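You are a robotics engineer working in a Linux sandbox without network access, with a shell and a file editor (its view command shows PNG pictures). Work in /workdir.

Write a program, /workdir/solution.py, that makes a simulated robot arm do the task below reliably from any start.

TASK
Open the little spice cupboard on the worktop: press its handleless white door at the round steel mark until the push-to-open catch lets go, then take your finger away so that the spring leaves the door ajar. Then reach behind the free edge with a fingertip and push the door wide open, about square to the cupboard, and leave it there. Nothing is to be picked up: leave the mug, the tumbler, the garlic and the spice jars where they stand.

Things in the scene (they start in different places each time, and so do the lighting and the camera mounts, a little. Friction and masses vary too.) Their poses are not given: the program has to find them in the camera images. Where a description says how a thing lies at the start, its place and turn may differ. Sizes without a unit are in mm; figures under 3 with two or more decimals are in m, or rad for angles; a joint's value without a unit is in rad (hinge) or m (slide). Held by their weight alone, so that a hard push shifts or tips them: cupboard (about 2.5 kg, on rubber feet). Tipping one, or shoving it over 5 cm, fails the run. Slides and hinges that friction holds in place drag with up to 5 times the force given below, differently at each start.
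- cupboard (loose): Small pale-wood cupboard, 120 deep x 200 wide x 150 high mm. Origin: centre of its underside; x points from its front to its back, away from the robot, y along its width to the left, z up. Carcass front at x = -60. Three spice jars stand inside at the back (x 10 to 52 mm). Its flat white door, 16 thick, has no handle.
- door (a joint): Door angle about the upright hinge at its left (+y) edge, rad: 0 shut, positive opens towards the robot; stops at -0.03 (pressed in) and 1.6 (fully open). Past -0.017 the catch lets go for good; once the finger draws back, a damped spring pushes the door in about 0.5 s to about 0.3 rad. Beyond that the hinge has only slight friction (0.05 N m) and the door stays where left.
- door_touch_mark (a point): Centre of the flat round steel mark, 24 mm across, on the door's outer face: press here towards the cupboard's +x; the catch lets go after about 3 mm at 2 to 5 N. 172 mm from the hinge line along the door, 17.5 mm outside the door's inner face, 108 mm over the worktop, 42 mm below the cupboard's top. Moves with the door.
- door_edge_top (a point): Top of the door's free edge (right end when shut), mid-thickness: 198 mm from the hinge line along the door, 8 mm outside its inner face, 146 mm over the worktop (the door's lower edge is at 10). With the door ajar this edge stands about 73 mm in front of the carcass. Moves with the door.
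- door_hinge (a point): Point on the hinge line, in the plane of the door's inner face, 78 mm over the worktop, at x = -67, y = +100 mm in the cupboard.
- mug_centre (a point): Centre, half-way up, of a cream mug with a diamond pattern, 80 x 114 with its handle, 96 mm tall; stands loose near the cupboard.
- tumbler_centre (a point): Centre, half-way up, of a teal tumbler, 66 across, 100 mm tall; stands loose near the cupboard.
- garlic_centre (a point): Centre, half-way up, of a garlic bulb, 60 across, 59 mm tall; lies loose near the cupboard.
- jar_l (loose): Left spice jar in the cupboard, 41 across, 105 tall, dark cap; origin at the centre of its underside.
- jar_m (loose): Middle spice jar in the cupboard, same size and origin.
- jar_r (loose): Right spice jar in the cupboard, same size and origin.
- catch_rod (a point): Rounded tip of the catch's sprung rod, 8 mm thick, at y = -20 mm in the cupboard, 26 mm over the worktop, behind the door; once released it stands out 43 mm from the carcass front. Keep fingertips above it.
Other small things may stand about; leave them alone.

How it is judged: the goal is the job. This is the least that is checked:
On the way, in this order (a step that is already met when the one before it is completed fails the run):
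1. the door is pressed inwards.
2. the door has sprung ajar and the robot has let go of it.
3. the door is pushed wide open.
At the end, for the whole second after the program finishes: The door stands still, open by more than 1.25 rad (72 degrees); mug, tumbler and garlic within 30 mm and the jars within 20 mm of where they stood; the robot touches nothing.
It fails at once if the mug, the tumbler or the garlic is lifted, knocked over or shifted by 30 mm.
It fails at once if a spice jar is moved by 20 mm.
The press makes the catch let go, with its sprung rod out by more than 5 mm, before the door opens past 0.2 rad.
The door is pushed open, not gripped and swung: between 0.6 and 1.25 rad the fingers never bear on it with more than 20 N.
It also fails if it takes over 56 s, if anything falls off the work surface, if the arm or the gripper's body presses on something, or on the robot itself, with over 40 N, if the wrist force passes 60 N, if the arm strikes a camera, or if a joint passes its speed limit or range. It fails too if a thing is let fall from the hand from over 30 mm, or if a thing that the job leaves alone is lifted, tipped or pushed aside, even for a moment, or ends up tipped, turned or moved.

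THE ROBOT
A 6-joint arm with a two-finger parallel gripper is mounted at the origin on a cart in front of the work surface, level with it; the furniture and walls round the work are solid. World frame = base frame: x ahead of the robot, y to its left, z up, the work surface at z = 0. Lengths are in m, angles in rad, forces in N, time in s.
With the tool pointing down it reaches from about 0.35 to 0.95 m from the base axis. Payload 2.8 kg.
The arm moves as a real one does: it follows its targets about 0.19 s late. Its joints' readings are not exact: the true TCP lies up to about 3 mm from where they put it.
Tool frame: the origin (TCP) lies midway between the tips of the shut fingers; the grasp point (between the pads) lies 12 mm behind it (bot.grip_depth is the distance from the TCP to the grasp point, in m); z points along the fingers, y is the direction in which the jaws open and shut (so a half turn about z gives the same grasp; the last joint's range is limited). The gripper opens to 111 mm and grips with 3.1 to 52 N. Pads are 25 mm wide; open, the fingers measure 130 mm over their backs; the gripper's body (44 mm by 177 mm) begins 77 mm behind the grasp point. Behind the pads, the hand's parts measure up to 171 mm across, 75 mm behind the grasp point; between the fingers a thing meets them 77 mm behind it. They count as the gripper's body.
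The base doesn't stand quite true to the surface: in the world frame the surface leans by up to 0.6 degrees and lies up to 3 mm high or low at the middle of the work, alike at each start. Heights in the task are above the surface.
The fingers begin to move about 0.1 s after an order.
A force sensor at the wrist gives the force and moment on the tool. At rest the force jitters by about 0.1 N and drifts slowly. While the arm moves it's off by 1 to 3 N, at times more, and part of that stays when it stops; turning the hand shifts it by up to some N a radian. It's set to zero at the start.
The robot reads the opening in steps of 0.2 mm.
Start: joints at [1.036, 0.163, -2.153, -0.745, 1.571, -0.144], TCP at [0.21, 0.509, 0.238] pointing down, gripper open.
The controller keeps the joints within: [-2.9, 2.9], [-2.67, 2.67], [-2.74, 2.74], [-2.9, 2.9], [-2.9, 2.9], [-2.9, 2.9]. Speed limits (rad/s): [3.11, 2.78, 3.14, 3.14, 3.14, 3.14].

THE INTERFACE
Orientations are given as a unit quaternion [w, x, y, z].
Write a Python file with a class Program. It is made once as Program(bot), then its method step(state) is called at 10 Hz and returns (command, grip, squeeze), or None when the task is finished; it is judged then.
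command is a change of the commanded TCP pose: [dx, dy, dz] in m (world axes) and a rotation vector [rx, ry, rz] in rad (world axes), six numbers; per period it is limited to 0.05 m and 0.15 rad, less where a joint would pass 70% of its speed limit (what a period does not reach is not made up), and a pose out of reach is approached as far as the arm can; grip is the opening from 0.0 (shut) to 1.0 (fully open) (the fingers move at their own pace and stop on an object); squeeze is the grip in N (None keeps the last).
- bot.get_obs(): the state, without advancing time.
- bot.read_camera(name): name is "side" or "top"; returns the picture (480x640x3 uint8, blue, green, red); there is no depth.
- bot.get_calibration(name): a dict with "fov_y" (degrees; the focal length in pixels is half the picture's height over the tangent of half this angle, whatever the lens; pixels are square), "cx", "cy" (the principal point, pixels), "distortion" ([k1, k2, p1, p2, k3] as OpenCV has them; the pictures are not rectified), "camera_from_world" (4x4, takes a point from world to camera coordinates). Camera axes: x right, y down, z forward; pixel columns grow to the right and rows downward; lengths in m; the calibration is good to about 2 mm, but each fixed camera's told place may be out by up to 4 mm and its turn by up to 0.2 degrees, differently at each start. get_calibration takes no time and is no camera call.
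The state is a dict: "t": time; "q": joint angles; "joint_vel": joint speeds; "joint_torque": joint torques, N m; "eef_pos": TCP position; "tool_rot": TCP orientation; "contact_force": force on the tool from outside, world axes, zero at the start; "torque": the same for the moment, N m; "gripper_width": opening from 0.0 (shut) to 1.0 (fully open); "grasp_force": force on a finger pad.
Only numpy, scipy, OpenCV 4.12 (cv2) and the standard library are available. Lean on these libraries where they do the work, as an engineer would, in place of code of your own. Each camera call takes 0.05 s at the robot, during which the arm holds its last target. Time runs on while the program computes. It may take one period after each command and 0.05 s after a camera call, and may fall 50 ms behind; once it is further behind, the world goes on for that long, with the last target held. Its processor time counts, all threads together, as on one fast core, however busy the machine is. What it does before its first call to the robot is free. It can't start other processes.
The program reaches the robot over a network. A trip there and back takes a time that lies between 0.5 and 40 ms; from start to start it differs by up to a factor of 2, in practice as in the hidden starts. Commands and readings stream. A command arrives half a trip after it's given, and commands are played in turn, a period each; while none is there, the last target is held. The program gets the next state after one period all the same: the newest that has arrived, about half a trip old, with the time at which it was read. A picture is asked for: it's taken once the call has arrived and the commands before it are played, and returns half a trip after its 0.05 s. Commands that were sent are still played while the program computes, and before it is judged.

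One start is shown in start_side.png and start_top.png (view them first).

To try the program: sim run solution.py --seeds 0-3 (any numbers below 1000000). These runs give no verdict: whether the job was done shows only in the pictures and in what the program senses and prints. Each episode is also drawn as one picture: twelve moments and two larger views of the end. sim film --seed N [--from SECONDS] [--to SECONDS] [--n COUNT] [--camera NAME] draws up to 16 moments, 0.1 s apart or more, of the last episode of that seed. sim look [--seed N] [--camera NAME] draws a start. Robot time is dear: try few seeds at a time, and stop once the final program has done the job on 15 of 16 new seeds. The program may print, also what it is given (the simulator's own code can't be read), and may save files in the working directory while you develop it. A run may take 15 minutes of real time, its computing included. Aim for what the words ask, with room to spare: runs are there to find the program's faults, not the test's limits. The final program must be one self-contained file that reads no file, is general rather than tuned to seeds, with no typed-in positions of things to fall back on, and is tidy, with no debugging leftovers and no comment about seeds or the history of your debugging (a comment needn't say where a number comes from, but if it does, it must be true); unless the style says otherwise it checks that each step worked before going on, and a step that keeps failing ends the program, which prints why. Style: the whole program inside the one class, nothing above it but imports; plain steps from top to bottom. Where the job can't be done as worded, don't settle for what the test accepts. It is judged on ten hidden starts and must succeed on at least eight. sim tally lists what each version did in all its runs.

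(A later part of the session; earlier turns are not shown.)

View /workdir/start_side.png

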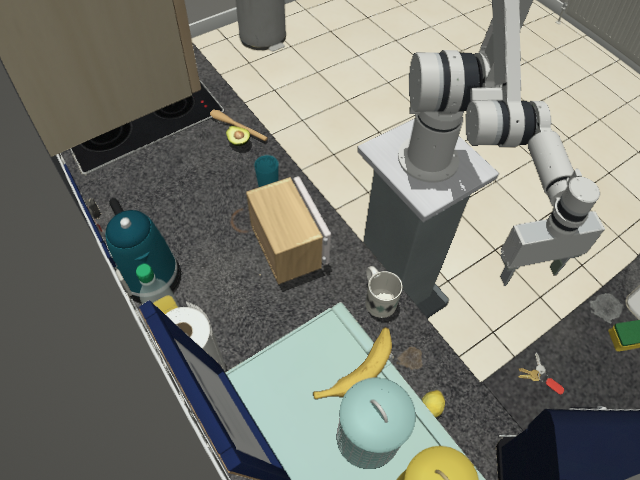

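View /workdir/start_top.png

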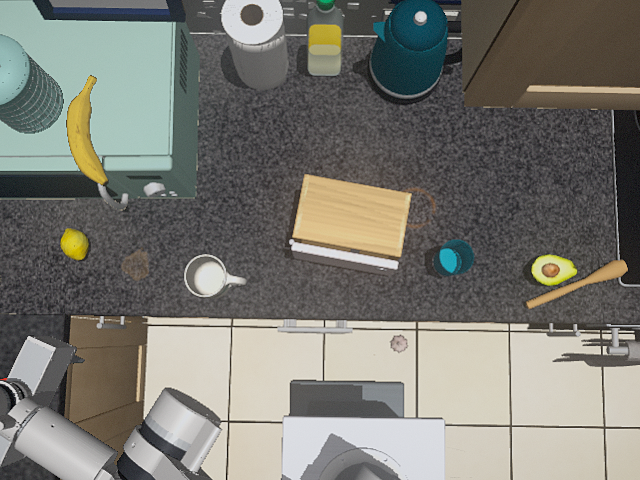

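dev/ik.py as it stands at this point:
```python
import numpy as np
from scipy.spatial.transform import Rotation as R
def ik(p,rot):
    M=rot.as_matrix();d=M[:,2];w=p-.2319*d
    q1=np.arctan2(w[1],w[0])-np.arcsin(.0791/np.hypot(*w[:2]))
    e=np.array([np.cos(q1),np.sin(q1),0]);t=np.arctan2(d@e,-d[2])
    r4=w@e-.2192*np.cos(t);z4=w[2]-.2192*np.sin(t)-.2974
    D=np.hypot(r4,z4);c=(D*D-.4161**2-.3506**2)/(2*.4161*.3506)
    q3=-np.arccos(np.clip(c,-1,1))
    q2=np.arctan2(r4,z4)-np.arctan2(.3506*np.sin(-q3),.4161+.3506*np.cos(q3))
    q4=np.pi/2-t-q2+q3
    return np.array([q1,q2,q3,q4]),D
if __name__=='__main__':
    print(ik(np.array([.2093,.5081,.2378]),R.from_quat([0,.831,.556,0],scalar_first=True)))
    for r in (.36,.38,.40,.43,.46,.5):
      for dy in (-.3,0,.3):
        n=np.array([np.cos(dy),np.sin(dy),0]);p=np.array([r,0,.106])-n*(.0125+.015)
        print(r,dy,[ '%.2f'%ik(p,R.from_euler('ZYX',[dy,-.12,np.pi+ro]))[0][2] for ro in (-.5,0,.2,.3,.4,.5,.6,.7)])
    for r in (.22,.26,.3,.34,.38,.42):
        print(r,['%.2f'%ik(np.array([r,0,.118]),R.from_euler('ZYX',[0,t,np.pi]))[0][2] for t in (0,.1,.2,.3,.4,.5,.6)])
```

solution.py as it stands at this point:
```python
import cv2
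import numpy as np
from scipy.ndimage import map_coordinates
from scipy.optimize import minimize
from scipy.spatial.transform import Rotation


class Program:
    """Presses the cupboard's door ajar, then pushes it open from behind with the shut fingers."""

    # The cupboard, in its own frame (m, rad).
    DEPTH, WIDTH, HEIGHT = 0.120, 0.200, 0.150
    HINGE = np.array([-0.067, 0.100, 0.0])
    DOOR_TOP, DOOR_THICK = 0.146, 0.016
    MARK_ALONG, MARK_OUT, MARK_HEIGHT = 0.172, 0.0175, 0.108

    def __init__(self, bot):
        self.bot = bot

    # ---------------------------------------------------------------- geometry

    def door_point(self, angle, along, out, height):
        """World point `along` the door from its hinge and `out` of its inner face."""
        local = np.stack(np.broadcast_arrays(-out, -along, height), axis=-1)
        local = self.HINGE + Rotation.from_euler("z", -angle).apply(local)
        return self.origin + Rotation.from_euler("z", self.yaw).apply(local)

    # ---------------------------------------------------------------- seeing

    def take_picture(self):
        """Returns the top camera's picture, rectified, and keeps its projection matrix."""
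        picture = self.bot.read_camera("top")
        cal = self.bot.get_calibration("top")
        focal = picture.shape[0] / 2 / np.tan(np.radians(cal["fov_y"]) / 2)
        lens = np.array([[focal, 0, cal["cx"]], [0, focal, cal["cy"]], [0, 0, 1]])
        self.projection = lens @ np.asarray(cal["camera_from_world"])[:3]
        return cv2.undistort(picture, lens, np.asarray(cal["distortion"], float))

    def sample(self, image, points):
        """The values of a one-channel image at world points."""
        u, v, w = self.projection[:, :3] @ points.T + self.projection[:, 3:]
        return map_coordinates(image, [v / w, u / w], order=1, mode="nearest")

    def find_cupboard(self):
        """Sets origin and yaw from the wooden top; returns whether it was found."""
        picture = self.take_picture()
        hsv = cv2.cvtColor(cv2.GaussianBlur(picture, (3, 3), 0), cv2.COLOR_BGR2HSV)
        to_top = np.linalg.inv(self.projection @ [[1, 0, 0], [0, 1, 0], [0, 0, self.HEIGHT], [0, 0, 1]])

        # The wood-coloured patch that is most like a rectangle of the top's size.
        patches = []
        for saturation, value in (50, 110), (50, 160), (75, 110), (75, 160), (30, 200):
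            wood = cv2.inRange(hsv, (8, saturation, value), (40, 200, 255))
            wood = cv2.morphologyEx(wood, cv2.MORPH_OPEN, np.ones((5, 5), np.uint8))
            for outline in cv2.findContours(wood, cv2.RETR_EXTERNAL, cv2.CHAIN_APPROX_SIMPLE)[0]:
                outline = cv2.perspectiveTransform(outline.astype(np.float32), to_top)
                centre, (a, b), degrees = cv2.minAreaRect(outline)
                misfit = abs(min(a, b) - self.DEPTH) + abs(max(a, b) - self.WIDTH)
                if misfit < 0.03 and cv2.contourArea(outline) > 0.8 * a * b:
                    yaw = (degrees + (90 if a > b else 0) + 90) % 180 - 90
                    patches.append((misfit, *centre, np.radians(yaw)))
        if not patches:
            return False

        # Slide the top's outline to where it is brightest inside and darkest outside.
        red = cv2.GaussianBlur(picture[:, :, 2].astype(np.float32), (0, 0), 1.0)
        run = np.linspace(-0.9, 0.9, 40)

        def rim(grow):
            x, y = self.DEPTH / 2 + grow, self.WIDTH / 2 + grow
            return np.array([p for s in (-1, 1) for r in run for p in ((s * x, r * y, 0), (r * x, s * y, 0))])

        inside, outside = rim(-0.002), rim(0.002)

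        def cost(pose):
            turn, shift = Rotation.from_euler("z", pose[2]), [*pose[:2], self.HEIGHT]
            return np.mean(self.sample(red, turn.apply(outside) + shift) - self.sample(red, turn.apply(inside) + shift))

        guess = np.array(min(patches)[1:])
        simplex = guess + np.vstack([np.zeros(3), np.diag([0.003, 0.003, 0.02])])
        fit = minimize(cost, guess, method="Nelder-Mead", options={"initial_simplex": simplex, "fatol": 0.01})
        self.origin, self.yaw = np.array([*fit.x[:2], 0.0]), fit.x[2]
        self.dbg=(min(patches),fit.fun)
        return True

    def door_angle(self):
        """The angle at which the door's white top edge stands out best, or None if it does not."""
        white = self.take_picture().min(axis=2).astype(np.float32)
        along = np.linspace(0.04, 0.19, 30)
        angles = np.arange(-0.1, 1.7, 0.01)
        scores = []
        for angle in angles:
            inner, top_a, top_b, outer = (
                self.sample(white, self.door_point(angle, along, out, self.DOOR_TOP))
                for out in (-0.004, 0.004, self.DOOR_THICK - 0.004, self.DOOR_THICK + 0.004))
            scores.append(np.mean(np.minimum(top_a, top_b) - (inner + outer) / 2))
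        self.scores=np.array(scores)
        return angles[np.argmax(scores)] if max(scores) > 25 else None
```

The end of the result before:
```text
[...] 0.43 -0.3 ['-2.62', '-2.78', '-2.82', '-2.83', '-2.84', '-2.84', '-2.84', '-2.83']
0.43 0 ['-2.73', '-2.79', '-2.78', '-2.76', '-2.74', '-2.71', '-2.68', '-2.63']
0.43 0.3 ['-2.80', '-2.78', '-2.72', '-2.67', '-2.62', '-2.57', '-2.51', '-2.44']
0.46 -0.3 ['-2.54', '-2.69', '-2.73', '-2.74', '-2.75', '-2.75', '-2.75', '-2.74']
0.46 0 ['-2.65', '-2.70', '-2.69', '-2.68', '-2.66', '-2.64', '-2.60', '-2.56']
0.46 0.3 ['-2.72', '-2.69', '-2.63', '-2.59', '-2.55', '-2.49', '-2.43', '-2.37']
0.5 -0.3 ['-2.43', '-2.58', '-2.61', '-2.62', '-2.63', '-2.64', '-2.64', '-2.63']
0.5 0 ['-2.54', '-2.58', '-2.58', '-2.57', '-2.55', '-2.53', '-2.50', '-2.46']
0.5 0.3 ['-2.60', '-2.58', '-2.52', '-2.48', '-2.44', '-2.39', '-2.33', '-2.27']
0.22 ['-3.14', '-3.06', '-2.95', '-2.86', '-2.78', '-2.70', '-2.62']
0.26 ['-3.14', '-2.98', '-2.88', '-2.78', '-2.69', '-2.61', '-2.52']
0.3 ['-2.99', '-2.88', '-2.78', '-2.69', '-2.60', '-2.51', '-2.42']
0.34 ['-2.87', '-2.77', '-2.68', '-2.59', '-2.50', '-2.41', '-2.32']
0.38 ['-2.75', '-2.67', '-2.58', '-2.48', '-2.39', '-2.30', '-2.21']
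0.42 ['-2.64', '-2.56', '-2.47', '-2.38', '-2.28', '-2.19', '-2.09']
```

```bash
cd /workdir; cat > dev/ik2.py <<'E'
from ik import *
rolls=(-1.1,-1,-.9,-.8,-.7,-.6,.6,.7,.8,.9,1,1.1)
print(' '*14,' '.join('%5.1f'%r for r in rolls))
for lean in(.08,.15):
  for r in (.38,.40,.42,.44):
    for dy in (-.3,-.15,0,.15,.3):
        n=np.array([np.cos(dy),np.sin(dy),0]);p=np.array([r,0,.108])-n*(.0125+.012)
        print('%.2f %.2f %5.2f'%(lean,r,dy),' '.join('%.2f'%ik(p,R.from_euler('ZXYX',[dy,ro,-lean,np.pi]))[0][2] for ro in rolls))
E
cd dev; python3 ik2.py
```

```text
                -1.1  -1.0  -0.9  -0.8  -0.7  -0.6   0.6   0.7   0.8   0.9   1.0   1.1
Traceback (most recent call last):
  File "/workdir/dev/ik2.py", line 8, in <module>
    print('%.2f %.2f %5.2f'%(lean,r,dy),' '.join('%.2f'%ik(p,R.from_euler('ZXYX',[dy,ro,-lean,np.pi]))[0][2] for ro in rolls))
                                        ~~~~~~~~^^^^^^^^^^^^^^^^^^^^^^^^^^^^^^^^^^^^^^^^^^^^^^^^^^^^^^^^^^^^^^^^^^^^^^^^^^^^^
  File "/workdir/dev/ik2.py", line 8, in <genexpr>
    print('%.2f %.2f %5.2f'%(lean,r,dy),' '.join('%.2f'%ik(p,R.from_euler('ZXYX',[dy,ro,-lean,np.pi]))[0][2] for ro in rolls))
                                                             ~~~~~~~~~~~~^^^^^^^^^^^^^^^^^^^^^^^^^^^^
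  File "scipy/spatial/transform/_rotation.pyx", line 1413, in scipy.spatial.transform._rotation.Rotation.from_euler
ValueError: Expected axis specification to be a non-empty string of upto 3 characters, got ZXYX
```

```bash
cd /workdir/dev; sed -i "s/R.from_euler('ZXYX',\[dy,ro,-lean,np.pi\])/R.from_euler('ZXY',[dy,ro,-lean])*R.from_euler('x',np.pi)/" ik2.py; python3 ik2.py
```

```text
                -1.1  -1.0  -0.9  -0.8  -0.7  -0.6   0.6   0.7   0.8   0.9   1.0   1.1
0.08 0.38 -0.30 -2.37 -2.45 -2.52 -2.58 -2.63 -2.68 -2.96 -2.94 -2.91 -2.86 -2.81 -2.74
0.08 0.38 -0.15 -2.51 -2.58 -2.64 -2.69 -2.73 -2.76 -2.86 -2.82 -2.78 -2.73 -2.67 -2.60
0.08 0.38  0.00 -2.67 -2.72 -2.75 -2.79 -2.81 -2.84 -2.77 -2.72 -2.67 -2.61 -2.54 -2.47
0.08 0.38  0.15 -2.80 -2.82 -2.84 -2.86 -2.88 -2.89 -2.68 -2.62 -2.56 -2.50 -2.43 -2.35
0.08 0.38  0.30 -2.79 -2.82 -2.84 -2.87 -2.90 -2.92 -2.60 -2.54 -2.47 -2.40 -2.32 -2.24
0.08 0.40 -0.30 -2.32 -2.40 -2.47 -2.53 -2.58 -2.63 -2.90 -2.89 -2.86 -2.83 -2.78 -2.72
0.08 0.40 -0.15 -2.47 -2.54 -2.59 -2.64 -2.68 -2.71 -2.81 -2.78 -2.74 -2.69 -2.64 -2.57
0.08 0.40  0.00 -2.62 -2.67 -2.70 -2.73 -2.76 -2.78 -2.72 -2.68 -2.63 -2.57 -2.50 -2.43
0.08 0.40  0.15 -2.75 -2.77 -2.78 -2.80 -2.82 -2.83 -2.64 -2.58 -2.52 -2.46 -2.39 -2.31
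0.08 0.40  0.30 -2.74 -2.76 -2.79 -2.82 -2.84 -2.86 -2.56 -2.49 -2.43 -2.35 -2.28 -2.20
0.08 0.42 -0.30 -2.28 -2.36 -2.42 -2.48 -2.53 -2.58 -2.84 -2.83 -2.82 -2.79 -2.75 -2.69
0.08 0.42 -0.15 -2.43 -2.49 -2.54 -2.59 -2.62 -2.66 -2.76 -2.74 -2.70 -2.66 -2.60 -2.54
0.08 0.42  0.00 -2.58 -2.62 -2.65 -2.68 -2.70 -2.72 -2.68 -2.64 -2.59 -2.53 -2.47 -2.40
0.08 0.42  0.15 -2.69 -2.71 -2.73 -2.75 -2.76 -2.77 -2.59 -2.54 -2.48 -2.42 -2.35 -2.27
0.08 0.42  0.30 -2.68 -2.71 -2.74 -2.76 -2.79 -2.80 -2.51 -2.45 -2.38 -2.31 -2.23 -2.15
0.08 0.44 -0.30 -2.23 -2.31 -2.37 -2.43 -2.48 -2.53 -2.78 -2.78 -2.77 -2.75 -2.71 -2.66
0.08 0.44 -0.15 -2.38 -2.44 -2.49 -2.54 -2.57 -2.60 -2.71 -2.69 -2.66 -2.62 -2.57 -2.50
0.08 0.44  0.00 -2.53 -2.57 -2.60 -2.63 -2.65 -2.67 -2.63 -2.59 -2.55 -2.49 -2.43 -2.36
0.08 0.44  0.15 -2.64 -2.66 -2.68 -2.69 -2.71 -2.72 -2.54 -2.49 -2.44 -2.37 -2.30 -2.23
0.08 0.44  0.30 -2.63 -2.66 -2.69 -2.71 -2.73 -2.75 -2.46 -2.40 -2.33 -2.26 -2.19 -2.11
0.15 0.38 -0.30 -2.43 -2.51 -2.58 -2.64 -2.69 -2.74 -3.04 -3.02 -2.99 -2.95 -2.89 -2.82
0.15 0.38 -0.15 -2.58 -2.65 -2.70 -2.75 -2.78 -2.82 -2.93 -2.90 -2.85 -2.80 -2.74 -2.66
0.15 0.38  0.00 -2.74 -2.78 -2.81 -2.83 -2.86 -2.88 -2.83 -2.79 -2.73 -2.67 -2.60 -2.52
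0.15 0.38  0.15 -2.82 -2.83 -2.85 -2.87 -2.89 -2.91 -2.74 -2.68 -2.62 -2.55 -2.48 -2.40
0.15 0.38  0.30 -2.73 -2.77 -2.81 -2.85 -2.88 -2.92 -2.65 -2.59 -2.52 -2.45 -2.37 -2.29
0.15 0.40 -0.30 -2.39 -2.47 -2.53 -2.59 -2.64 -2.69 -2.96 -2.96 -2.94 -2.91 -2.86 -2.80
0.15 0.40 -0.15 -2.54 -2.60 -2.65 -2.69 -2.73 -2.76 -2.88 -2.85 -2.81 -2.77 -2.71 -2.64
0.15 0.40  0.00 -2.69 -2.73 -2.75 -2.78 -2.80 -2.82 -2.79 -2.74 -2.69 -2.64 -2.57 -2.49
0.15 0.40  0.15 -2.76 -2.78 -2.80 -2.82 -2.84 -2.86 -2.70 -2.64 -2.58 -2.51 -2.44 -2.36
0.15 0.40  0.30 -2.68 -2.73 -2.77 -2.80 -2.83 -2.86 -2.61 -2.55 -2.48 -2.40 -2.33 -2.25
0.15 0.42 -0.30 -2.34 -2.42 -2.49 -2.54 -2.59 -2.63 -2.90 -2.89 -2.88 -2.86 -2.83 -2.78
0.15 0.42 -0.15 -2.50 -2.56 -2.60 -2.64 -2.68 -2.71 -2.82 -2.80 -2.77 -2.73 -2.68 -2.61
0.15 0.42  0.00 -2.65 -2.68 -2.70 -2.72 -2.74 -2.76 -2.74 -2.70 -2.65 -2.60 -2.53 -2.46
0.15 0.42  0.15 -2.71 -2.72 -2.74 -2.76 -2.78 -2.80 -2.65 -2.60 -2.54 -2.48 -2.40 -2.33
0.15 0.42  0.30 -2.63 -2.68 -2.72 -2.75 -2.78 -2.81 -2.56 -2.50 -2.43 -2.36 -2.29 -2.20
0.15 0.44 -0.30 -2.30 -2.37 -2.44 -2.49 -2.54 -2.58 -2.84 -2.83 -2.83 -2.81 -2.79 -2.74
0.15 0.44 -0.15 -2.45 -2.51 -2.55 -2.59 -2.62 -2.65 -2.77 -2.75 -2.73 -2.69 -2.64 -2.58
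0.15 0.44  0.00 -2.60 -2.63 -2.65 -2.67 -2.69 -2.71 -2.69 -2.65 -2.61 -2.56 -2.50 -2.42
0.15 0.44  0.15 -2.65 -2.67 -2.69 -2.71 -2.73 -2.74 -2.60 -2.55 -2.50 -2.43 -2.36 -2.29
0.15 0.44  0.30 -2.58 -2.63 -2.67 -2.70 -2.73 -2.76 -2.52 -2.46 -2.39 -2.32 -2.24 -2.16
```

```bash
cd /workdir; cat > solution.py <<'E'
import cv2
import numpy as np
from scipy.ndimage import map_coordinates
from scipy.optimize import minimize
from scipy.spatial.transform import Rotation, Slerp


class Program:
    """Presses the cupboard's door ajar, then pushes it open from behind with the shut fingers."""

    # The cupboard, in its own frame (m).
    DEPTH, WIDTH, HEIGHT = 0.120, 0.200, 0.150
    HINGE = np.array([-0.067, 0.100, 0.0])
    DOOR_TOP, DOOR_THICK, DOOR_GAP = 0.146, 0.016, 0.007
    MARK_ALONG, MARK_OUT, MARK_HEIGHT = 0.172, 0.0175, 0.108

    # The arm (m, rad).
    SHOULDER_HEIGHT, SIDE_OFFSET, WRIST_LINK, HAND_LENGTH = 0.2974, 0.0791, 0.2192, 0.2319
    MIN_SPAN = 0.185  # shoulder to fourth joint; the elbow's limit is met at 0.166
    TIP_HALF_SIZE = np.array([0.0125, 0.006, 0.0])  # the tip of the shut fingers
    PERIOD = 0.1
    TRAVEL_HEIGHT = 0.21

    # Pressing. Hand attitudes are (roll, lean, spin), the most upright first: near the base the
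    # elbow folds too far unless the hand is rolled sideways, and the spin then keeps its body high.
    ATTITUDES = [(0.0, 0.25, 0.0), (0.0, 0.12, 0.0),
                 (-0.5, 0.10, -0.5), (0.5, 0.10, 0.9), (-0.7, 0.10, -0.6), (0.7, 0.10, 1.2),
                 (-0.85, 0.10, -0.7), (0.85, 0.10, 1.3), (-1.0, 0.10, -0.7), (1.0, 0.10, 1.3)]
    STANDOFF = 0.013
    TOUCH_FORCE, PRESS_FORCE = 1.0, 7.0
    PRESS_DEPTH = 0.0045

    # Pushing.
    PUSH_ALONG, PUSH_HEIGHT, FINGER_HALF_THICK = 0.175, 0.120, 0.008
    AJAR, WIDE_OPEN, PUSH_TO = 0.15, 1.42, 1.53
    BUMP_FORCE = 8.0
    TRIES = 3

    class Failure(Exception):
        """A step did not work, and the job cannot go on."""

    def __init__(self, bot):
        self.bot = bot
        self.commands = self.job()

    def step(self, state):
        self.state = state
        try:
            return next(self.commands), 0.0, 20.0
        except self.Failure as reason:
            print(f"Giving up: {reason}.")
        except StopIteration:
            pass
        return None

    # ---------------------------------------------------------------- the job

    def job(self):
        """The steps from top to bottom; yields one command a period."""
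        # 1. Find the cupboard.
        if not any(self.find_cupboard() for _ in range(self.TRIES)):
            raise self.Failure("the cupboard is not to be seen")

        # 2. Press the mark and let go, until the door is seen to stand ajar.
        for attempt in range(self.TRIES):
            yield from self.press_mark(self.PRESS_DEPTH + 0.001 * attempt)
            angle = yield from self.look_at_door()
            if angle > self.AJAR:
                break
        else:
            raise self.Failure("the door does not spring ajar")
        print(f"The door is ajar at {angle:.2f} rad.")

        # 3. Push it from behind, until it is seen to stand wide open.
        goal = self.PUSH_TO
        for _ in range(self.TRIES):
            yield from self.push_door(angle, goal)
            angle = yield from self.look_at_door()
            if angle > self.WIDE_OPEN:
                break
            goal += 0.05
        else:
            raise self.Failure(f"the door opens no further than {angle:.2f} rad")
        print(f"The door is open at {angle:.2f} rad.")

    def press_mark(self, depth):
        """Presses the mark `depth` beyond the first touch, then draws back and up."""
        inward = Rotation.from_euler("z", self.yaw).apply([1.0, 0, 0])
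        poses = [self.press_poses(*attitude) for attitude in self.ATTITUDES]
        spans = [min(self.span(*pose) for pose in (near, back)) for near, back in poses]
        near, back = poses[np.argmax(np.minimum(spans, self.MIN_SPAN))]
        above = np.array([*back[0][:2], self.TRAVEL_HEIGHT]), back[1]

        yield from self.move(*above)
        yield from self.move(*back, settle=False)
        yield from self.move(*near)

        # Creep up to the door and note where the force sets in.
        rest = self.state["contact_force"]
        touch = None
        while True:
            force = (rest - self.state["contact_force"]) @ inward
            sent = (self.position - near[0]) @ inward
            if touch is None and force > self.TOUCH_FORCE:
                touch = (self.state["eef_pos"] - near[0]) @ inward
            goal = 2 * self.STANDOFF if touch is None else touch + depth
            if sent >= goal or force > self.PRESS_FORCE:
                break
            yield self.command(self.position + 0.0005 * inward, near[1])
        for _ in range(4):
            if (rest - self.state["contact_force"]) @ inward > self.PRESS_FORCE:
                break
            yield np.zeros(6)

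        yield from self.move(*near, settle=False, force_limit=np.inf)
        yield from self.move(*back, settle=False)
        yield from self.move(*above, settle=False)
        if touch is None:
            raise self.Failure("the finger felt no door at the mark")

    def push_door(self, angle, goal):
        """Dips the fingertips behind the door at `angle`, sweeps it to `goal` and lifts them out."""
        gap = self.DOOR_GAP + self.PUSH_ALONG * np.sin(angle)
        first = angle - min(0.02, gap / 2 - self.FINGER_HALF_THICK) / self.PUSH_ALONG
        last = goal - 0.06

        yield from self.move(*self.push_pose(first, self.TRAVEL_HEIGHT))
        yield from self.move(*self.push_pose(first, self.PUSH_HEIGHT), speed=0.06)
        try:
            yield from self.follow(lambda s: self.push_pose(first + s * (goal - first), self.PUSH_HEIGHT),
                                   1 + 3.5 * (goal - first), self.BUMP_FORCE)
        except self.Failure:
            last = first + self.progress * (goal - first) - 0.12
        yield from self.move(*self.push_pose(last, self.PUSH_HEIGHT), settle=False, force_limit=np.inf)
        yield from self.move(*self.push_pose(last, self.TRAVEL_HEIGHT), settle=False)

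    def look_at_door(self):
        """Swings the arm to the right, out of the camera's way, and returns the door's angle."""
        mark = self.door_point(0, self.MARK_ALONG, self.MARK_OUT, self.MARK_HEIGHT)
        aside = Rotation.from_euler("z", np.arctan2(mark[1], mark[0]) - 0.4)
        yield from self.move(aside.apply([0.40, 0, self.TRAVEL_HEIGHT + 0.03]), aside * self.hand(0))
        for _ in range(self.TRIES):
            angle = self.door_angle()
            if angle is not None:
                return angle
        raise self.Failure("the door's top edge is not to be seen")

    # ---------------------------------------------------------------- poses

    def door_point(self, angle, along, out, height):
        """World point `along` the door from its hinge and `out` of its inner face."""
        local = np.stack(np.broadcast_arrays(-out, -along, height), axis=-1)
        local = self.HINGE + Rotation.from_euler("z", -angle).apply(local)
        return self.origin + Rotation.from_euler("z", self.yaw).apply(local)

    @staticmethod
    def hand(heading, roll=0.0, lean=0.0, spin=0.0):
        """Fingers down, leaning forward along `heading`, rolled about it and spun about themselves."""
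        return Rotation.from_euler("ZXY", [heading, roll, -lean]) * Rotation.from_euler("ZX", [spin, np.pi])

    def press_poses(self, roll, lean, spin):
        """The pose just short of the mark, and the one drawn back clear of the door's spring."""
        rotation = self.hand(self.yaw, roll, lean, spin)
        inward = rotation.inv().apply([np.cos(self.yaw), np.sin(self.yaw), 0])
        leading_edge = rotation.apply(np.sign(inward.round(2)) * self.TIP_HALF_SIZE)
        near = self.door_point(0, self.MARK_ALONG, self.MARK_OUT + self.STANDOFF, self.MARK_HEIGHT)
        back = self.door_point(0, self.MARK_ALONG, self.MARK_OUT + 0.075, self.MARK_HEIGHT + 0.035)
        # Swinging the fingers back about the wrist spares the elbow from folding further.
        swing = Rotation.from_rotvec(0.3 * np.array([-np.sin(self.yaw), np.cos(self.yaw), 0]))
        return (near - leading_edge, rotation), (back - leading_edge, swing * rotation)

    def push_pose(self, angle, height):
        """A finger's back against the door's inner face; near the base the fingers lean towards it."""
        position = self.door_point(angle, self.PUSH_ALONG, -self.FINGER_HALF_THICK, height)
        radius = np.hypot(*position[:2])
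        lean = np.clip(2.75 * (0.425 - radius), 0, 0.6)
        tilt = Rotation.from_rotvec(lean / radius * np.array([-position[1], position[0], 0]))
        return position, tilt * self.hand(self.yaw - angle + np.pi / 2)

    def span(self, position, rotation):
        """The distance from the shoulder to the fourth joint in this pose."""
        fingers = rotation.apply([0, 0, 1.0])
        wrist = position - self.HAND_LENGTH * fingers
        heading = np.arctan2(wrist[1], wrist[0]) - np.arcsin(self.SIDE_OFFSET / np.hypot(*wrist[:2]))
        ahead = np.array([np.cos(heading), np.sin(heading), 0])
        pitch = np.arctan2(fingers @ ahead, -fingers[2])
        return np.hypot(wrist @ ahead - self.WRIST_LINK * np.cos(pitch),
                        wrist[2] - self.WRIST_LINK * np.sin(pitch) - self.SHOULDER_HEIGHT)

    # ---------------------------------------------------------------- moving

    def command(self, position, rotation):
        """The command that takes the commanded pose to this one."""
        change = np.r_[position - self.position, (rotation * self.rotation.inv()).as_rotvec()]
        self.position, self.rotation = position, rotation
        return change

    def follow(self, path, seconds, force_limit):
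        """Runs along path(0..1), easing in and out."""
        rest = self.state["contact_force"]
        for s in np.linspace(0, 1, int(np.ceil(seconds / self.PERIOD)) + 1)[1:]:
            if np.linalg.norm(self.state["contact_force"] - rest) > force_limit:
                raise self.Failure("the hand ran into something")
            self.progress = s * s * (3 - 2 * s)
            yield self.command(*path(self.progress))

    def move(self, position, rotation, speed=0.2, settle=True, force_limit=BUMP_FORCE):
        """Moves straight to a pose; with `settle`, waits for the arm and checks that it is there."""
        if not hasattr(self, "position"):
            self.read_pose()
        start, turn = self.position, Slerp([0, 1], Rotation.concatenate([self.rotation, rotation]))
        seconds = max(np.linalg.norm(position - start) / speed, (rotation * self.rotation.inv()).magnitude() / 0.7)
        yield from self.follow(lambda s: (start + s * (position - start), turn(s)), 0.3 + seconds, force_limit)
        if settle:
            for _ in range(5):
                yield np.zeros(6)
            self.read_pose()
            if np.linalg.norm(self.position - position) > 0.004:
                raise self.Failure("the arm did not reach its pose")

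    def read_pose(self):
        """Takes the pose of the resting arm as the commanded one."""
        self.position = np.array(self.state["eef_pos"])
        self.rotation = Rotation.from_quat(self.state["tool_rot"], scalar_first=True)

    # ---------------------------------------------------------------- seeing

    def take_picture(self):
        """Returns the top camera's picture, rectified, and keeps its projection matrix."""
        picture = self.bot.read_camera("top")
        cal = self.bot.get_calibration("top")
        focal = picture.shape[0] / 2 / np.tan(np.radians(cal["fov_y"]) / 2)
        lens = np.array([[focal, 0, cal["cx"]], [0, focal, cal["cy"]], [0, 0, 1]])
        self.projection = lens @ np.asarray(cal["camera_from_world"])[:3]
        return cv2.undistort(picture, lens, np.asarray(cal["distortion"], float))

    def sample(self, image, points):
        """The values of a one-channel image at world points."""
        u, v, w = self.projection[:, :3] @ points.T + self.projection[:, 3:]
        return map_coordinates(image, [v / w, u / w], order=1, mode="nearest")

    def find_cupboard(self):
        """Sets origin and yaw from the wooden top; returns whether it was found."""
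        picture = self.take_picture()
        hsv = cv2.cvtColor(cv2.GaussianBlur(picture, (3, 3), 0), cv2.COLOR_BGR2HSV)
        to_top = np.linalg.inv(self.projection @ [[1, 0, 0], [0, 1, 0], [0, 0, self.HEIGHT], [0, 0, 1]])

        # The wood-coloured patch that is most like a rectangle of the top's size.
        patches = []
        for saturation, value in (50, 110), (50, 160), (75, 110), (75, 160), (30, 200):
            wood = cv2.inRange(hsv, (8, saturation, value), (40, 200, 255))
            wood = cv2.morphologyEx(wood, cv2.MORPH_OPEN, np.ones((5, 5), np.uint8))
            for outline in cv2.findContours(wood, cv2.RETR_EXTERNAL, cv2.CHAIN_APPROX_SIMPLE)[0]:
                outline = cv2.perspectiveTransform(outline.astype(np.float32), to_top)
                centre, (a, b), degrees = cv2.minAreaRect(outline)
                misfit = abs(min(a, b) - self.DEPTH) + abs(max(a, b) - self.WIDTH)
                if misfit < 0.03 and cv2.contourArea(outline) > 0.8 * a * b:
                    yaw = (degrees + (90 if a > b else 0) + 90) % 180 - 90
                    patches.append((misfit, *centre, np.radians(yaw)))
        if not patches:
            return False

        # Slide the top's outline to where it is brightest inside and darkest outside.
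        red = cv2.GaussianBlur(picture[:, :, 2].astype(np.float32), (0, 0), 1.0)
        run = np.linspace(-0.9, 0.9, 40)

        def rim(grow):
            x, y = self.DEPTH / 2 + grow, self.WIDTH / 2 + grow
            return np.array([p for s in (-1, 1) for r in run for p in ((s * x, r * y, 0), (r * x, s * y, 0))])

        inside, outside = rim(-0.002), rim(0.002)

        def cost(pose):
            turn, shift = Rotation.from_euler("z", pose[2]), [*pose[:2], self.HEIGHT]
            return np.mean(self.sample(red, turn.apply(outside) + shift)
                           - self.sample(red, turn.apply(inside) + shift))

        guess = np.array(min(patches)[1:])
        simplex = guess + np.vstack([np.zeros(3), np.diag([0.003, 0.003, 0.02])])
        fit = minimize(cost, guess, method="Nelder-Mead", options={"initial_simplex": simplex, "fatol": 0.01})
        self.origin, self.yaw = np.array([*fit.x[:2], 0.0]), fit.x[2]
        return True

    def door_angle(self):
        """The angle at which the door's white top edge stands out best, or None if it does not."""
        white = self.take_picture().min(axis=2).astype(np.float32)
        along = np.linspace(0.04, 0.19, 30)
        angles = np.arange(-0.1, 1.7, 0.01)
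        scores = []
        for angle in angles:
            inner, top_a, top_b, outer = (
                self.sample(white, self.door_point(angle, along, out, self.DOOR_TOP))
                for out in (-0.004, 0.004, self.DOOR_THICK - 0.004, self.DOOR_THICK + 0.004))
            scores.append(np.mean(np.minimum(top_a, top_b) - (inner + outer) / 2))
        return angles[np.argmax(scores)] if max(scores) > 25 else None
E
cat > dev/dry.py <<'E'
# kinematic dry run: elbow margin, joint speeds and hand clearance, no simulator
import sys;sys.path[:0]=['/workdir','/workdir/dev']
from ik import *
from solution import Program
g=lambda a,b,n:np.linspace(a,b,n)
body=np.array([(x,y,z) for x in g(-.022,.022,5) for y in g(-.0885,.0885,25) for z in g(-.089,-.17,5)]+[(x,y,-.078) for x in(-.0125,.0125) for y in g(-.035,.035,7)])
fing=np.array([(x,s*(.006+.075*z),-z) for x in(-.0125,0,.0125) for s in(-1,1) for z in g(0,.08,17)])
def box(P,lo,hi):
    d=np.maximum(lo-P,P-hi);return (np.linalg.norm(np.maximum(d,0),axis=1)+np.minimum(d.max(1),0)).min()
def run(o,yaw):
    p=Program(None);p.origin=np.r_[o,0];p.yaw=yaw;p.find_cupboard=lambda:True
    an=iter([.3,1.53]);p.door_angle=lambda:next(an)
    pos=np.array([.2093,.5081,.2378]);rot=R.from_quat([0,.831,.556,0],scalar_first=True)
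    C=R.from_euler('z',-yaw);n=np.array([np.cos(yaw),np.sin(yaw),0]);a=0;rel=False;Q=[];bc=1;fc=1;low=1;side=1;att=None;top=0
    while True:
        F=C.apply(pos+rot.apply(fing)-p.origin);B=C.apply(pos+rot.apply(body)-p.origin)
        pen=F[0:,0][(F[:,2]<.146)].max(initial=-1)+.0845 if not rel else -1
        c=p.step(dict(eef_pos=pos,tool_rot=rot.as_quat(scalar_first=True),contact_force=-n*max(pen,0)*1000*(1 if not rel else 0)))
        if pen>.004: rel=True;att=(R.from_euler('z',-yaw)*rot).as_matrix()[:,2].round(2);t0=len(Q);k=np.argmax(np.where(F[:,2]<.146,F[:,0],-1));top=F[k,1:].round(3)
        if c is None:break
        pos=pos+c[0][:3];rot=R.from_rotvec(c[0][3:])*rot
        Q.append(ik(pos,rot)[0])
        bc=min(bc,box(B,np.array([-.06,-.1,0]),np.array([.06,.1,.15])));fc=min(fc,box(F,np.array([-.06,-.1,0]),np.array([.06,.1,.15])))
        aa=0 if not rel else np.clip((len(Q)-t0-8)*.05,0,.3)
        if not rel or len(Q)-t0<45: bc=min(bc,box(R.from_euler('z',aa).apply(B-p.HINGE),np.array([-.016,-.198,0]),np.array([0,0,.146])))
        else: low=min(low,B[:,2].min())
        side=min(side,B[B[:,1]<-.11,2].min(initial=1))
    Q=np.array(Q);m=p.door_point(0,.172,.0175,.1)
    print('o',o.round(2),'yaw %.2f r %.3f'%(yaw,np.hypot(*m[:2])),'T',len(Q)/10,'q3 %.2f@%d q4 %.2f v %.1f'%(Q[:,2].min(),Q[:,2].argmin(),Q[:,3].min(),abs(np.diff(Q,axis=0)).max()*10),'body %.3f fing %.3f low %.3f side %.3f'%(bc,fc,low,side),att,top)
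import io,builtins,solution
solution.print=lambda s:print(s) if 'Giv' in s else None
for r in(.475,.5,.53,.56,.68):
  for az in(-.05,.3):
    for j in(-.38,-.2,0,.2): run(r*np.array([np.cos(az),np.sin(az)]),az+j)
E
python3 dev/dry.py
```

```text
o [ 0.47 -0.02] yaw -0.43 r 0.372 T 29.1 q3 -2.65@254 q4 -1.03 v 1.1 body -0.024 fing 0.015 low 0.183 side 0.194 [ 0.1  -0.75 -0.66] [-0.072  0.108]
o [ 0.47 -0.02] yaw -0.25 r 0.382 T 29.4 q3 -2.72@128 q4 -1.24 v 1.4 body -0.033 fing 0.016 low 0.177 side 0.189 [ 0.1  -0.84 -0.54] [-0.072  0.108]
o [ 0.47 -0.02] yaw -0.05 r 0.397 T 30.7 q3 -2.75@16 q4 -1.17 v 1.2 body 0.027 fing 0.018 low 0.172 side 0.141 [ 0.1   0.64 -0.76] [-0.072  0.108]
o [ 0.47 -0.02] yaw 0.15 r 0.416 T 31.1 q3 -2.65@17 q4 -1.28 v 1.0 body 0.032 fing 0.019 low 0.165 side 0.152 [ 0.1   0.48 -0.87] [-0.072  0.108]
o [0.45 0.14] yaw -0.08 r 0.372 T 28.7 q3 -2.65@250 q4 -1.03 v 1.1 body -0.024 fing 0.015 low 0.183 side 0.194 [ 0.1  -0.75 -0.66] [-0.072  0.108]
o [0.45 0.14] yaw 0.10 r 0.382 T 29.0 q3 -2.72@124 q4 -1.24 v 1.4 body -0.033 fing 0.016 low 0.177 side 0.189 [ 0.1  -0.84 -0.54] [-0.072  0.108]
o [0.45 0.14] yaw 0.30 r 0.397 T 30.4 q3 -2.65@14 q4 -1.17 v 1.0 body 0.027 fing 0.018 low 0.172 side 0.141 [ 0.1   0.64 -0.76] [-0.072  0.108]
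o [0.45 0.14] yaw 0.50 r 0.416 T 30.5 q3 -2.65@232 q4 -1.28 v 0.9 body 0.032 fing 0.019 low 0.165 side 0.152 [ 0.1   0.48 -0.87] [-0.072  0.108]
o [ 0.5  -0.02] yaw -0.43 r 0.396 T 28.8 q3 -2.65@236 q4 -1.17 v 1.3 body -0.015 fing 0.018 low 0.188 side 0.198 [ 0.1  -0.64 -0.76] [-0.072  0.108]
o [ 0.5  -0.02] yaw -0.25 r 0.406 T 29.2 q3 -2.68@52 q4 -1.44 v 1.5 body -0.025 fing 0.018 low 0.183 side 0.194 [ 0.1  -0.75 -0.66] [-0.072  0.108]
o [ 0.5  -0.02] yaw -0.05 r 0.422 T 30.1 q3 -2.68@17 q4 -1.30 v 1.2 body 0.032 fing 0.019 low 0.179 side 0.152 [ 0.1   0.48 -0.87] [-0.072  0.108]
o [ 0.5  -0.02] yaw 0.15 r 0.440 T 30.9 q3 -2.65@242 q4 -1.36 v 1.0 body 0.032 fing 0.019 low 0.173 side 0.152 [ 0.1   0.48 -0.87] [-0.072  0.108]
o [0.48 0.15] yaw -0.08 r 0.396 T 28.4 q3 -2.65@232 q4 -1.17 v 1.3 body -0.015 fing 0.018 low 0.188 side 0.198 [ 0.1  -0.64 -0.76] [-0.072  0.108]
o [0.48 0.15] yaw 0.10 r 0.406 T 28.8 q3 -2.68@48 q4 -1.44 v 1.5 body -0.025 fing 0.018 low 0.183 side 0.194 [ 0.1  -0.75 -0.66] [-0.072  0.108]
o [0.48 0.15] yaw 0.30 r 0.422 T 29.8 q3 -2.65@227 q4 -1.30 v 1.2 body 0.032 fing 0.018 low 0.179 side 0.152 [ 0.1   0.48 -0.87] [-0.072  0.108]
o [0.48 0.15] yaw 0.50 r 0.440 T 30.3 q3 -2.65@236 q4 -1.36 v 0.9 body 0.032 fing 0.019 low 0.173 side 0.152 [ 0.1   0.48 -0.87] [-0.072  0.108]
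o [ 0.53 -0.03] yaw -0.43 r 0.426 T 28.5 q3 -2.65@221 q4 -1.35 v 1.4 body -0.002 fing 0.019 low 0.191 side 0.203 [ 0.1  -0.48 -0.87] [-0.072  0.108]
o [ 0.53 -0.03] yaw -0.25 r 0.436 T 28.9 q3 -2.65@253 q4 -1.54 v 1.5 body -0.015 fing 0.018 low 0.189 side 0.199 [ 0.1  -0.64 -0.76] [-0.072  0.108]
o [ 0.53 -0.03] yaw -0.05 r 0.451 T 30.1 q3 -2.66@17 q4 -1.36 v 1.1 body 0.032 fing 0.019 low 0.186 side 0.152 [ 0.1   0.48 -0.87] [-0.072  0.108]
o [ 0.53 -0.03] yaw 0.15 r 0.470 T 29.6 q3 -2.65@55 q4 -1.66 v 1.4 body 0.038 fing 0.019 low 0.181 side 0.192 [ 0.12 -0.   -0.99] [-0.078  0.108]
o [0.51 0.16] yaw -0.08 r 0.426 T 28.0 q3 -2.65@216 q4 -1.35 v 1.4 body -0.002 fing 0.019 low 0.191 side 0.203 [ 0.1  -0.48 -0.87] [-0.072  0.108]
o [0.51 0.16] yaw 0.10 r 0.436 T 28.4 q3 -2.65@248 q4 -1.54 v 1.5 body -0.015 fing 0.018 low 0.189 side 0.199 [ 0.1  -0.64 -0.76] [-0.072  0.108]
o [0.51 0.16] yaw 0.30 r 0.451 T 29.7 q3 -2.65@233 q4 -1.36 v 1.1 body 0.032 fing 0.018 low 0.186 side 0.152 [ 0.1   0.48 -0.87] [-0.072  0.108]
o [0.51 0.16] yaw 0.50 r 0.470 T 29.0 q3 -2.65@49 q4 -1.66 v 1.4 body 0.038 fing 0.019 low 0.181 side 0.192 [ 0.12 -0.   -0.99] [-0.078  0.108]
o [ 0.56 -0.03] yaw -0.43 r 0.456 T 28.5 q3 -2.64@222 q4 -1.35 v 1.3 body -0.002 fing 0.019 low 0.194 side 0.206 [ 0.1  -0.48 -0.87] [-0.072  0.108]
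o [ 0.56 -0.03] yaw -0.25 r 0.466 T 28.7 q3 -2.68@52 q4 -1.73 v 1.6 body 0.036 fing 0.018 low 0.192 side 0.192 [ 0.12 -0.   -0.99] [-0.066  0.108]
o [ 0.56 -0.03] yaw -0.05 r 0.481 T 28.9 q3 -2.65@255 q4 -1.67 v 1.5 body 0.038 fing 0.019 low 0.190 side 0.192 [ 0.12 -0.   -0.99] [-0.078  0.108]
o [ 0.56 -0.03] yaw 0.15 r 0.499 T 29.6 q3 -2.65@242 q4 -1.90 v 1.4 body 0.035 fing 0.019 low 0.187 side 0.186 [ 0.25 -0.   -0.97] [-0.078  0.108]
o [0.53 0.17] yaw -0.08 r 0.456 T 28.0 q3 -2.64@217 q4 -1.35 v 1.3 body -0.002 fing 0.019 low 0.194 side 0.206 [ 0.1  -0.48 -0.87] [-0.072  0.108]
o [0.53 0.17] yaw 0.10 r 0.466 T 28.1 q3 -2.68@46 q4 -1.73 v 1.6 body 0.036 fing 0.018 low 0.192 side 0.192 [ 0.12 -0.   -0.99] [-0.078  0.108]
o [0.53 0.17] yaw 0.30 r 0.481 T 28.3 q3 -2.65@249 q4 -1.67 v 1.5 body 0.036 fing 0.019 low 0.190 side 0.192 [ 0.12 -0.   -0.99] [-0.066  0.108]
o [0.53 0.17] yaw 0.50 r 0.499 T 28.9 q3 -2.65@235 q4 -1.90 v 1.4 body 0.035 fing 0.019 low 0.187 side 0.186 [ 0.25 -0.   -0.97] [-0.066  0.108]
o [ 0.68 -0.03] yaw -0.43 r 0.576 T 29.0 q3 -2.53@278 q4 -1.75 v 1.3 body 0.033 fing 0.018 low 0.198 side 0.186 [ 0.25 -0.   -0.97] [-0.066  0.108]
o [ 0.68 -0.03] yaw -0.25 r 0.585 T 28.9 q3 -2.54@276 q4 -1.74 v 1.3 body 0.035 fing 0.019 low 0.198 side 0.186 [ 0.25 -0.   -0.97] [-0.066  0.108]
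o [ 0.68 -0.03] yaw -0.05 r 0.600 T 29.3 q3 -2.57@249 q4 -1.69 v 1.2 body 0.035 fing 0.019 low 0.198 side 0.186 [ 0.25 -0.   -0.97] [-0.078  0.108]
o [ 0.68 -0.03] yaw 0.15 r 0.618 T 29.8 q3 -2.62@264 q4 -1.60 v 1.1 body 0.033 fing 0.018 low 0.198 side 0.186 [ 0.25 -0.   -0.97] [-0.066  0.108]
o [0.65 0.2 ] yaw -0.08 r 0.576 T 28.0 q3 -2.53@268 q4 -1.75 v 1.3 body 0.035 fing 0.019 low 0.198 side 0.186 [ 0.25 -0.   -0.97] [-0.066  0.108]
o [0.65 0.2 ] yaw 0.10 r 0.585 T 28.4 q3 -2.54@271 q4 -1.74 v 1.3 body 0.033 fing 0.018 low 0.198 side 0.186 [ 0.25 -0.   -0.97] [-0.066  0.108]
o [0.65 0.2 ] yaw 0.30 r 0.600 T 28.6 q3 -2.57@242 q4 -1.69 v 1.2 body 0.035 fing 0.019 low 0.198 side 0.186 [ 0.25 -0.   -0.97] [-0.066  0.108]
o [0.65 0.2 ] yaw 0.50 r 0.618 T 29.0 q3 -2.62@256 q4 -1.60 v 1.1 body 0.033 fing 0.018 low 0.198 side 0.186 [ 0.25 -0.   -0.97] [-0.066  0.108]
```

```bash
cd /workdir; python3 - <<'E'
s=open('solution.py').read()
s=s.replace("(-0.5, 0.10, -0.5)","(-0.5, 0.10, 0.5)").replace("(-0.7, 0.10, -0.6)","(-0.7, 0.10, 0.6)").replace("(-0.85, 0.10, -0.7)","(-0.85, 0.10, 0.6)").replace("(-1.0, 0.10, -0.7)","(-1.0, 0.10, 0.6)")
s=s.replace("(0.5, 0.10, 0.9)","(0.5, 0.10, -0.9)").replace("(0.7, 0.10, 1.2)","(0.7, 0.10, -1.2)").replace("(0.85, 0.10, 1.3)","(0.85, 0.10, -1.3)").replace("(1.0, 0.10, 1.3)","(1.0, 0.10, -1.3)")
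s=s.replace('''        if not hasattr(self, "position"):
            self.read_pose()
''','').replace('''        # 1. Find the cupboard.
''','''        self.read_pose()

        # 1. Find the cupboard.
''')
s=s.replace("TRAVEL_HEIGHT = 0.21","TRAVEL_HEIGHT = 0.22").replace("self.TRAVEL_HEIGHT + 0.03","self.TRAVEL_HEIGHT + 0.02")
open('solution.py','w').write(s)
E
python3 dev/dry.py | head -28
```

```text
o [ 0.47 -0.02] yaw -0.43 r 0.372 T 29.2 q3 -2.65@255 q4 -1.03 v 1.1 body 0.007 fing 0.015 low 0.183 side 0.194 [ 0.1  -0.75 -0.66] [-0.072  0.108]
o [ 0.47 -0.02] yaw -0.25 r 0.382 T 31.6 q3 -2.65@237 q4 -1.09 v 0.9 body 0.029 fing 0.016 low 0.177 side 0.122 [ 0.1   0.84 -0.54] [-0.072  0.108]
o [ 0.47 -0.02] yaw -0.05 r 0.397 T 30.5 q3 -2.65@229 q4 -1.17 v 1.0 body 0.027 fing 0.018 low 0.172 side 0.142 [ 0.1   0.64 -0.76] [-0.072  0.108]
o [ 0.47 -0.02] yaw 0.15 r 0.416 T 29.7 q3 -2.65@224 q4 -1.28 v 1.0 body 0.032 fing 0.019 low 0.165 side 0.148 [ 0.1   0.48 -0.87] [-0.072  0.108]
o [0.45 0.14] yaw -0.08 r 0.372 T 28.7 q3 -2.65@250 q4 -1.03 v 1.1 body 0.007 fing 0.015 low 0.183 side 0.194 [ 0.1  -0.75 -0.66] [-0.072  0.108]
o [0.45 0.14] yaw 0.10 r 0.382 T 31.2 q3 -2.65@233 q4 -1.09 v 0.9 body 0.029 fing 0.016 low 0.177 side 0.122 [ 0.1   0.84 -0.54] [-0.072  0.108]
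o [0.45 0.14] yaw 0.30 r 0.397 T 30.2 q3 -2.65@226 q4 -1.17 v 1.0 body 0.027 fing 0.018 low 0.172 side 0.142 [ 0.1   0.64 -0.76] [-0.072  0.108]
o [0.45 0.14] yaw 0.50 r 0.416 T 29.2 q3 -2.65@219 q4 -1.28 v 0.9 body 0.032 fing 0.019 low 0.165 side 0.148 [ 0.1   0.48 -0.87] [-0.072  0.108]
o [ 0.5  -0.02] yaw -0.43 r 0.396 T 29.0 q3 -2.65@238 q4 -1.17 v 1.3 body 0.014 fing 0.018 low 0.188 side 0.198 [ 0.1  -0.64 -0.76] [-0.072  0.108]
o [ 0.5  -0.02] yaw -0.25 r 0.406 T 31.4 q3 -2.66@64 q4 -1.22 v 1.1 body 0.032 fing 0.018 low 0.183 side 0.135 [ 0.1   0.75 -0.66] [-0.072  0.108]
o [ 0.5  -0.02] yaw -0.05 r 0.422 T 29.4 q3 -2.65@55 q4 -1.30 v 1.2 body 0.032 fing 0.019 low 0.179 side 0.148 [ 0.1   0.48 -0.87] [-0.072  0.108]
o [ 0.5  -0.02] yaw 0.15 r 0.440 T 29.5 q3 -2.65@228 q4 -1.36 v 0.9 body 0.032 fing 0.019 low 0.173 side 0.148 [ 0.1   0.48 -0.87] [-0.072  0.108]
o [0.48 0.15] yaw -0.08 r 0.396 T 28.5 q3 -2.65@233 q4 -1.17 v 1.3 body 0.014 fing 0.018 low 0.188 side 0.198 [ 0.1  -0.64 -0.76] [-0.072  0.108]
o [0.48 0.15] yaw 0.10 r 0.406 T 31.0 q3 -2.66@60 q4 -1.22 v 1.1 body 0.032 fing 0.018 low 0.183 side 0.135 [ 0.1   0.75 -0.66] [-0.072  0.108]
o [0.48 0.15] yaw 0.30 r 0.422 T 29.1 q3 -2.65@50 q4 -1.30 v 1.2 body 0.032 fing 0.018 low 0.179 side 0.148 [ 0.1   0.48 -0.87] [-0.072  0.108]
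o [0.48 0.15] yaw 0.50 r 0.440 T 29.0 q3 -2.65@223 q4 -1.36 v 0.9 body 0.032 fing 0.019 low 0.173 side 0.148 [ 0.1   0.48 -0.87] [-0.072  0.108]
o [ 0.53 -0.03] yaw -0.43 r 0.426 T 28.8 q3 -2.65@224 q4 -1.35 v 1.4 body 0.020 fing 0.019 low 0.191 side 0.203 [ 0.1  -0.48 -0.87] [-0.072  0.108]
o [ 0.53 -0.03] yaw -0.25 r 0.436 T 29.9 q3 -2.65@263 q4 -1.54 v 1.5 body 0.010 fing 0.018 low 0.189 side 0.199 [ 0.1  -0.64 -0.76] [-0.072  0.108]
o [ 0.53 -0.03] yaw -0.05 r 0.451 T 29.3 q3 -2.65@229 q4 -1.36 v 1.2 body 0.032 fing 0.019 low 0.186 side 0.148 [ 0.1   0.48 -0.87] [-0.072  0.108]
o [ 0.53 -0.03] yaw 0.15 r 0.470 T 29.8 q3 -2.65@55 q4 -1.66 v 1.4 body 0.038 fing 0.019 low 0.181 side 0.192 [ 0.12 -0.   -0.99] [-0.078  0.108]
o [0.51 0.16] yaw -0.08 r 0.426 T 28.2 q3 -2.65@218 q4 -1.35 v 1.4 body 0.020 fing 0.019 low 0.191 side 0.203 [ 0.1  -0.48 -0.87] [-0.072  0.108]
o [0.51 0.16] yaw 0.10 r 0.436 T 29.4 q3 -2.65@258 q4 -1.54 v 1.5 body 0.010 fing 0.018 low 0.189 side 0.199 [ 0.1  -0.64 -0.76] [-0.072  0.108]
o [0.51 0.16] yaw 0.30 r 0.451 T 29.0 q3 -2.65@226 q4 -1.36 v 1.2 body 0.032 fing 0.018 low 0.186 side 0.148 [ 0.1   0.48 -0.87] [-0.072  0.108]
o [0.51 0.16] yaw 0.50 r 0.470 T 29.2 q3 -2.65@49 q4 -1.66 v 1.4 body 0.038 fing 0.019 low 0.181 side 0.192 [ 0.12 -0.   -0.99] [-0.078  0.108]
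o [ 0.56 -0.03] yaw -0.43 r 0.456 T 28.8 q3 -2.64@225 q4 -1.35 v 1.3 body 0.020 fing 0.019 low 0.194 side 0.206 [ 0.1  -0.48 -0.87] [-0.072  0.108]
o [ 0.56 -0.03] yaw -0.25 r 0.466 T 28.9 q3 -2.68@52 q4 -1.73 v 1.6 body 0.036 fing 0.018 low 0.192 side 0.192 [ 0.12 -0.   -0.99] [-0.066  0.108]
o [ 0.56 -0.03] yaw -0.05 r 0.481 T 29.1 q3 -2.65@257 q4 -1.67 v 1.5 body 0.038 fing 0.019 low 0.190 side 0.192 [ 0.12 -0.   -0.99] [-0.078  0.108]
o [ 0.56 -0.03] yaw 0.15 r 0.499 T 30.0 q3 -2.65@246 q4 -1.90 v 1.4 body 0.035 fing 0.019 low 0.187 side 0.186 [ 0.25 -0.   -0.97] [-0.078  0.108]
```

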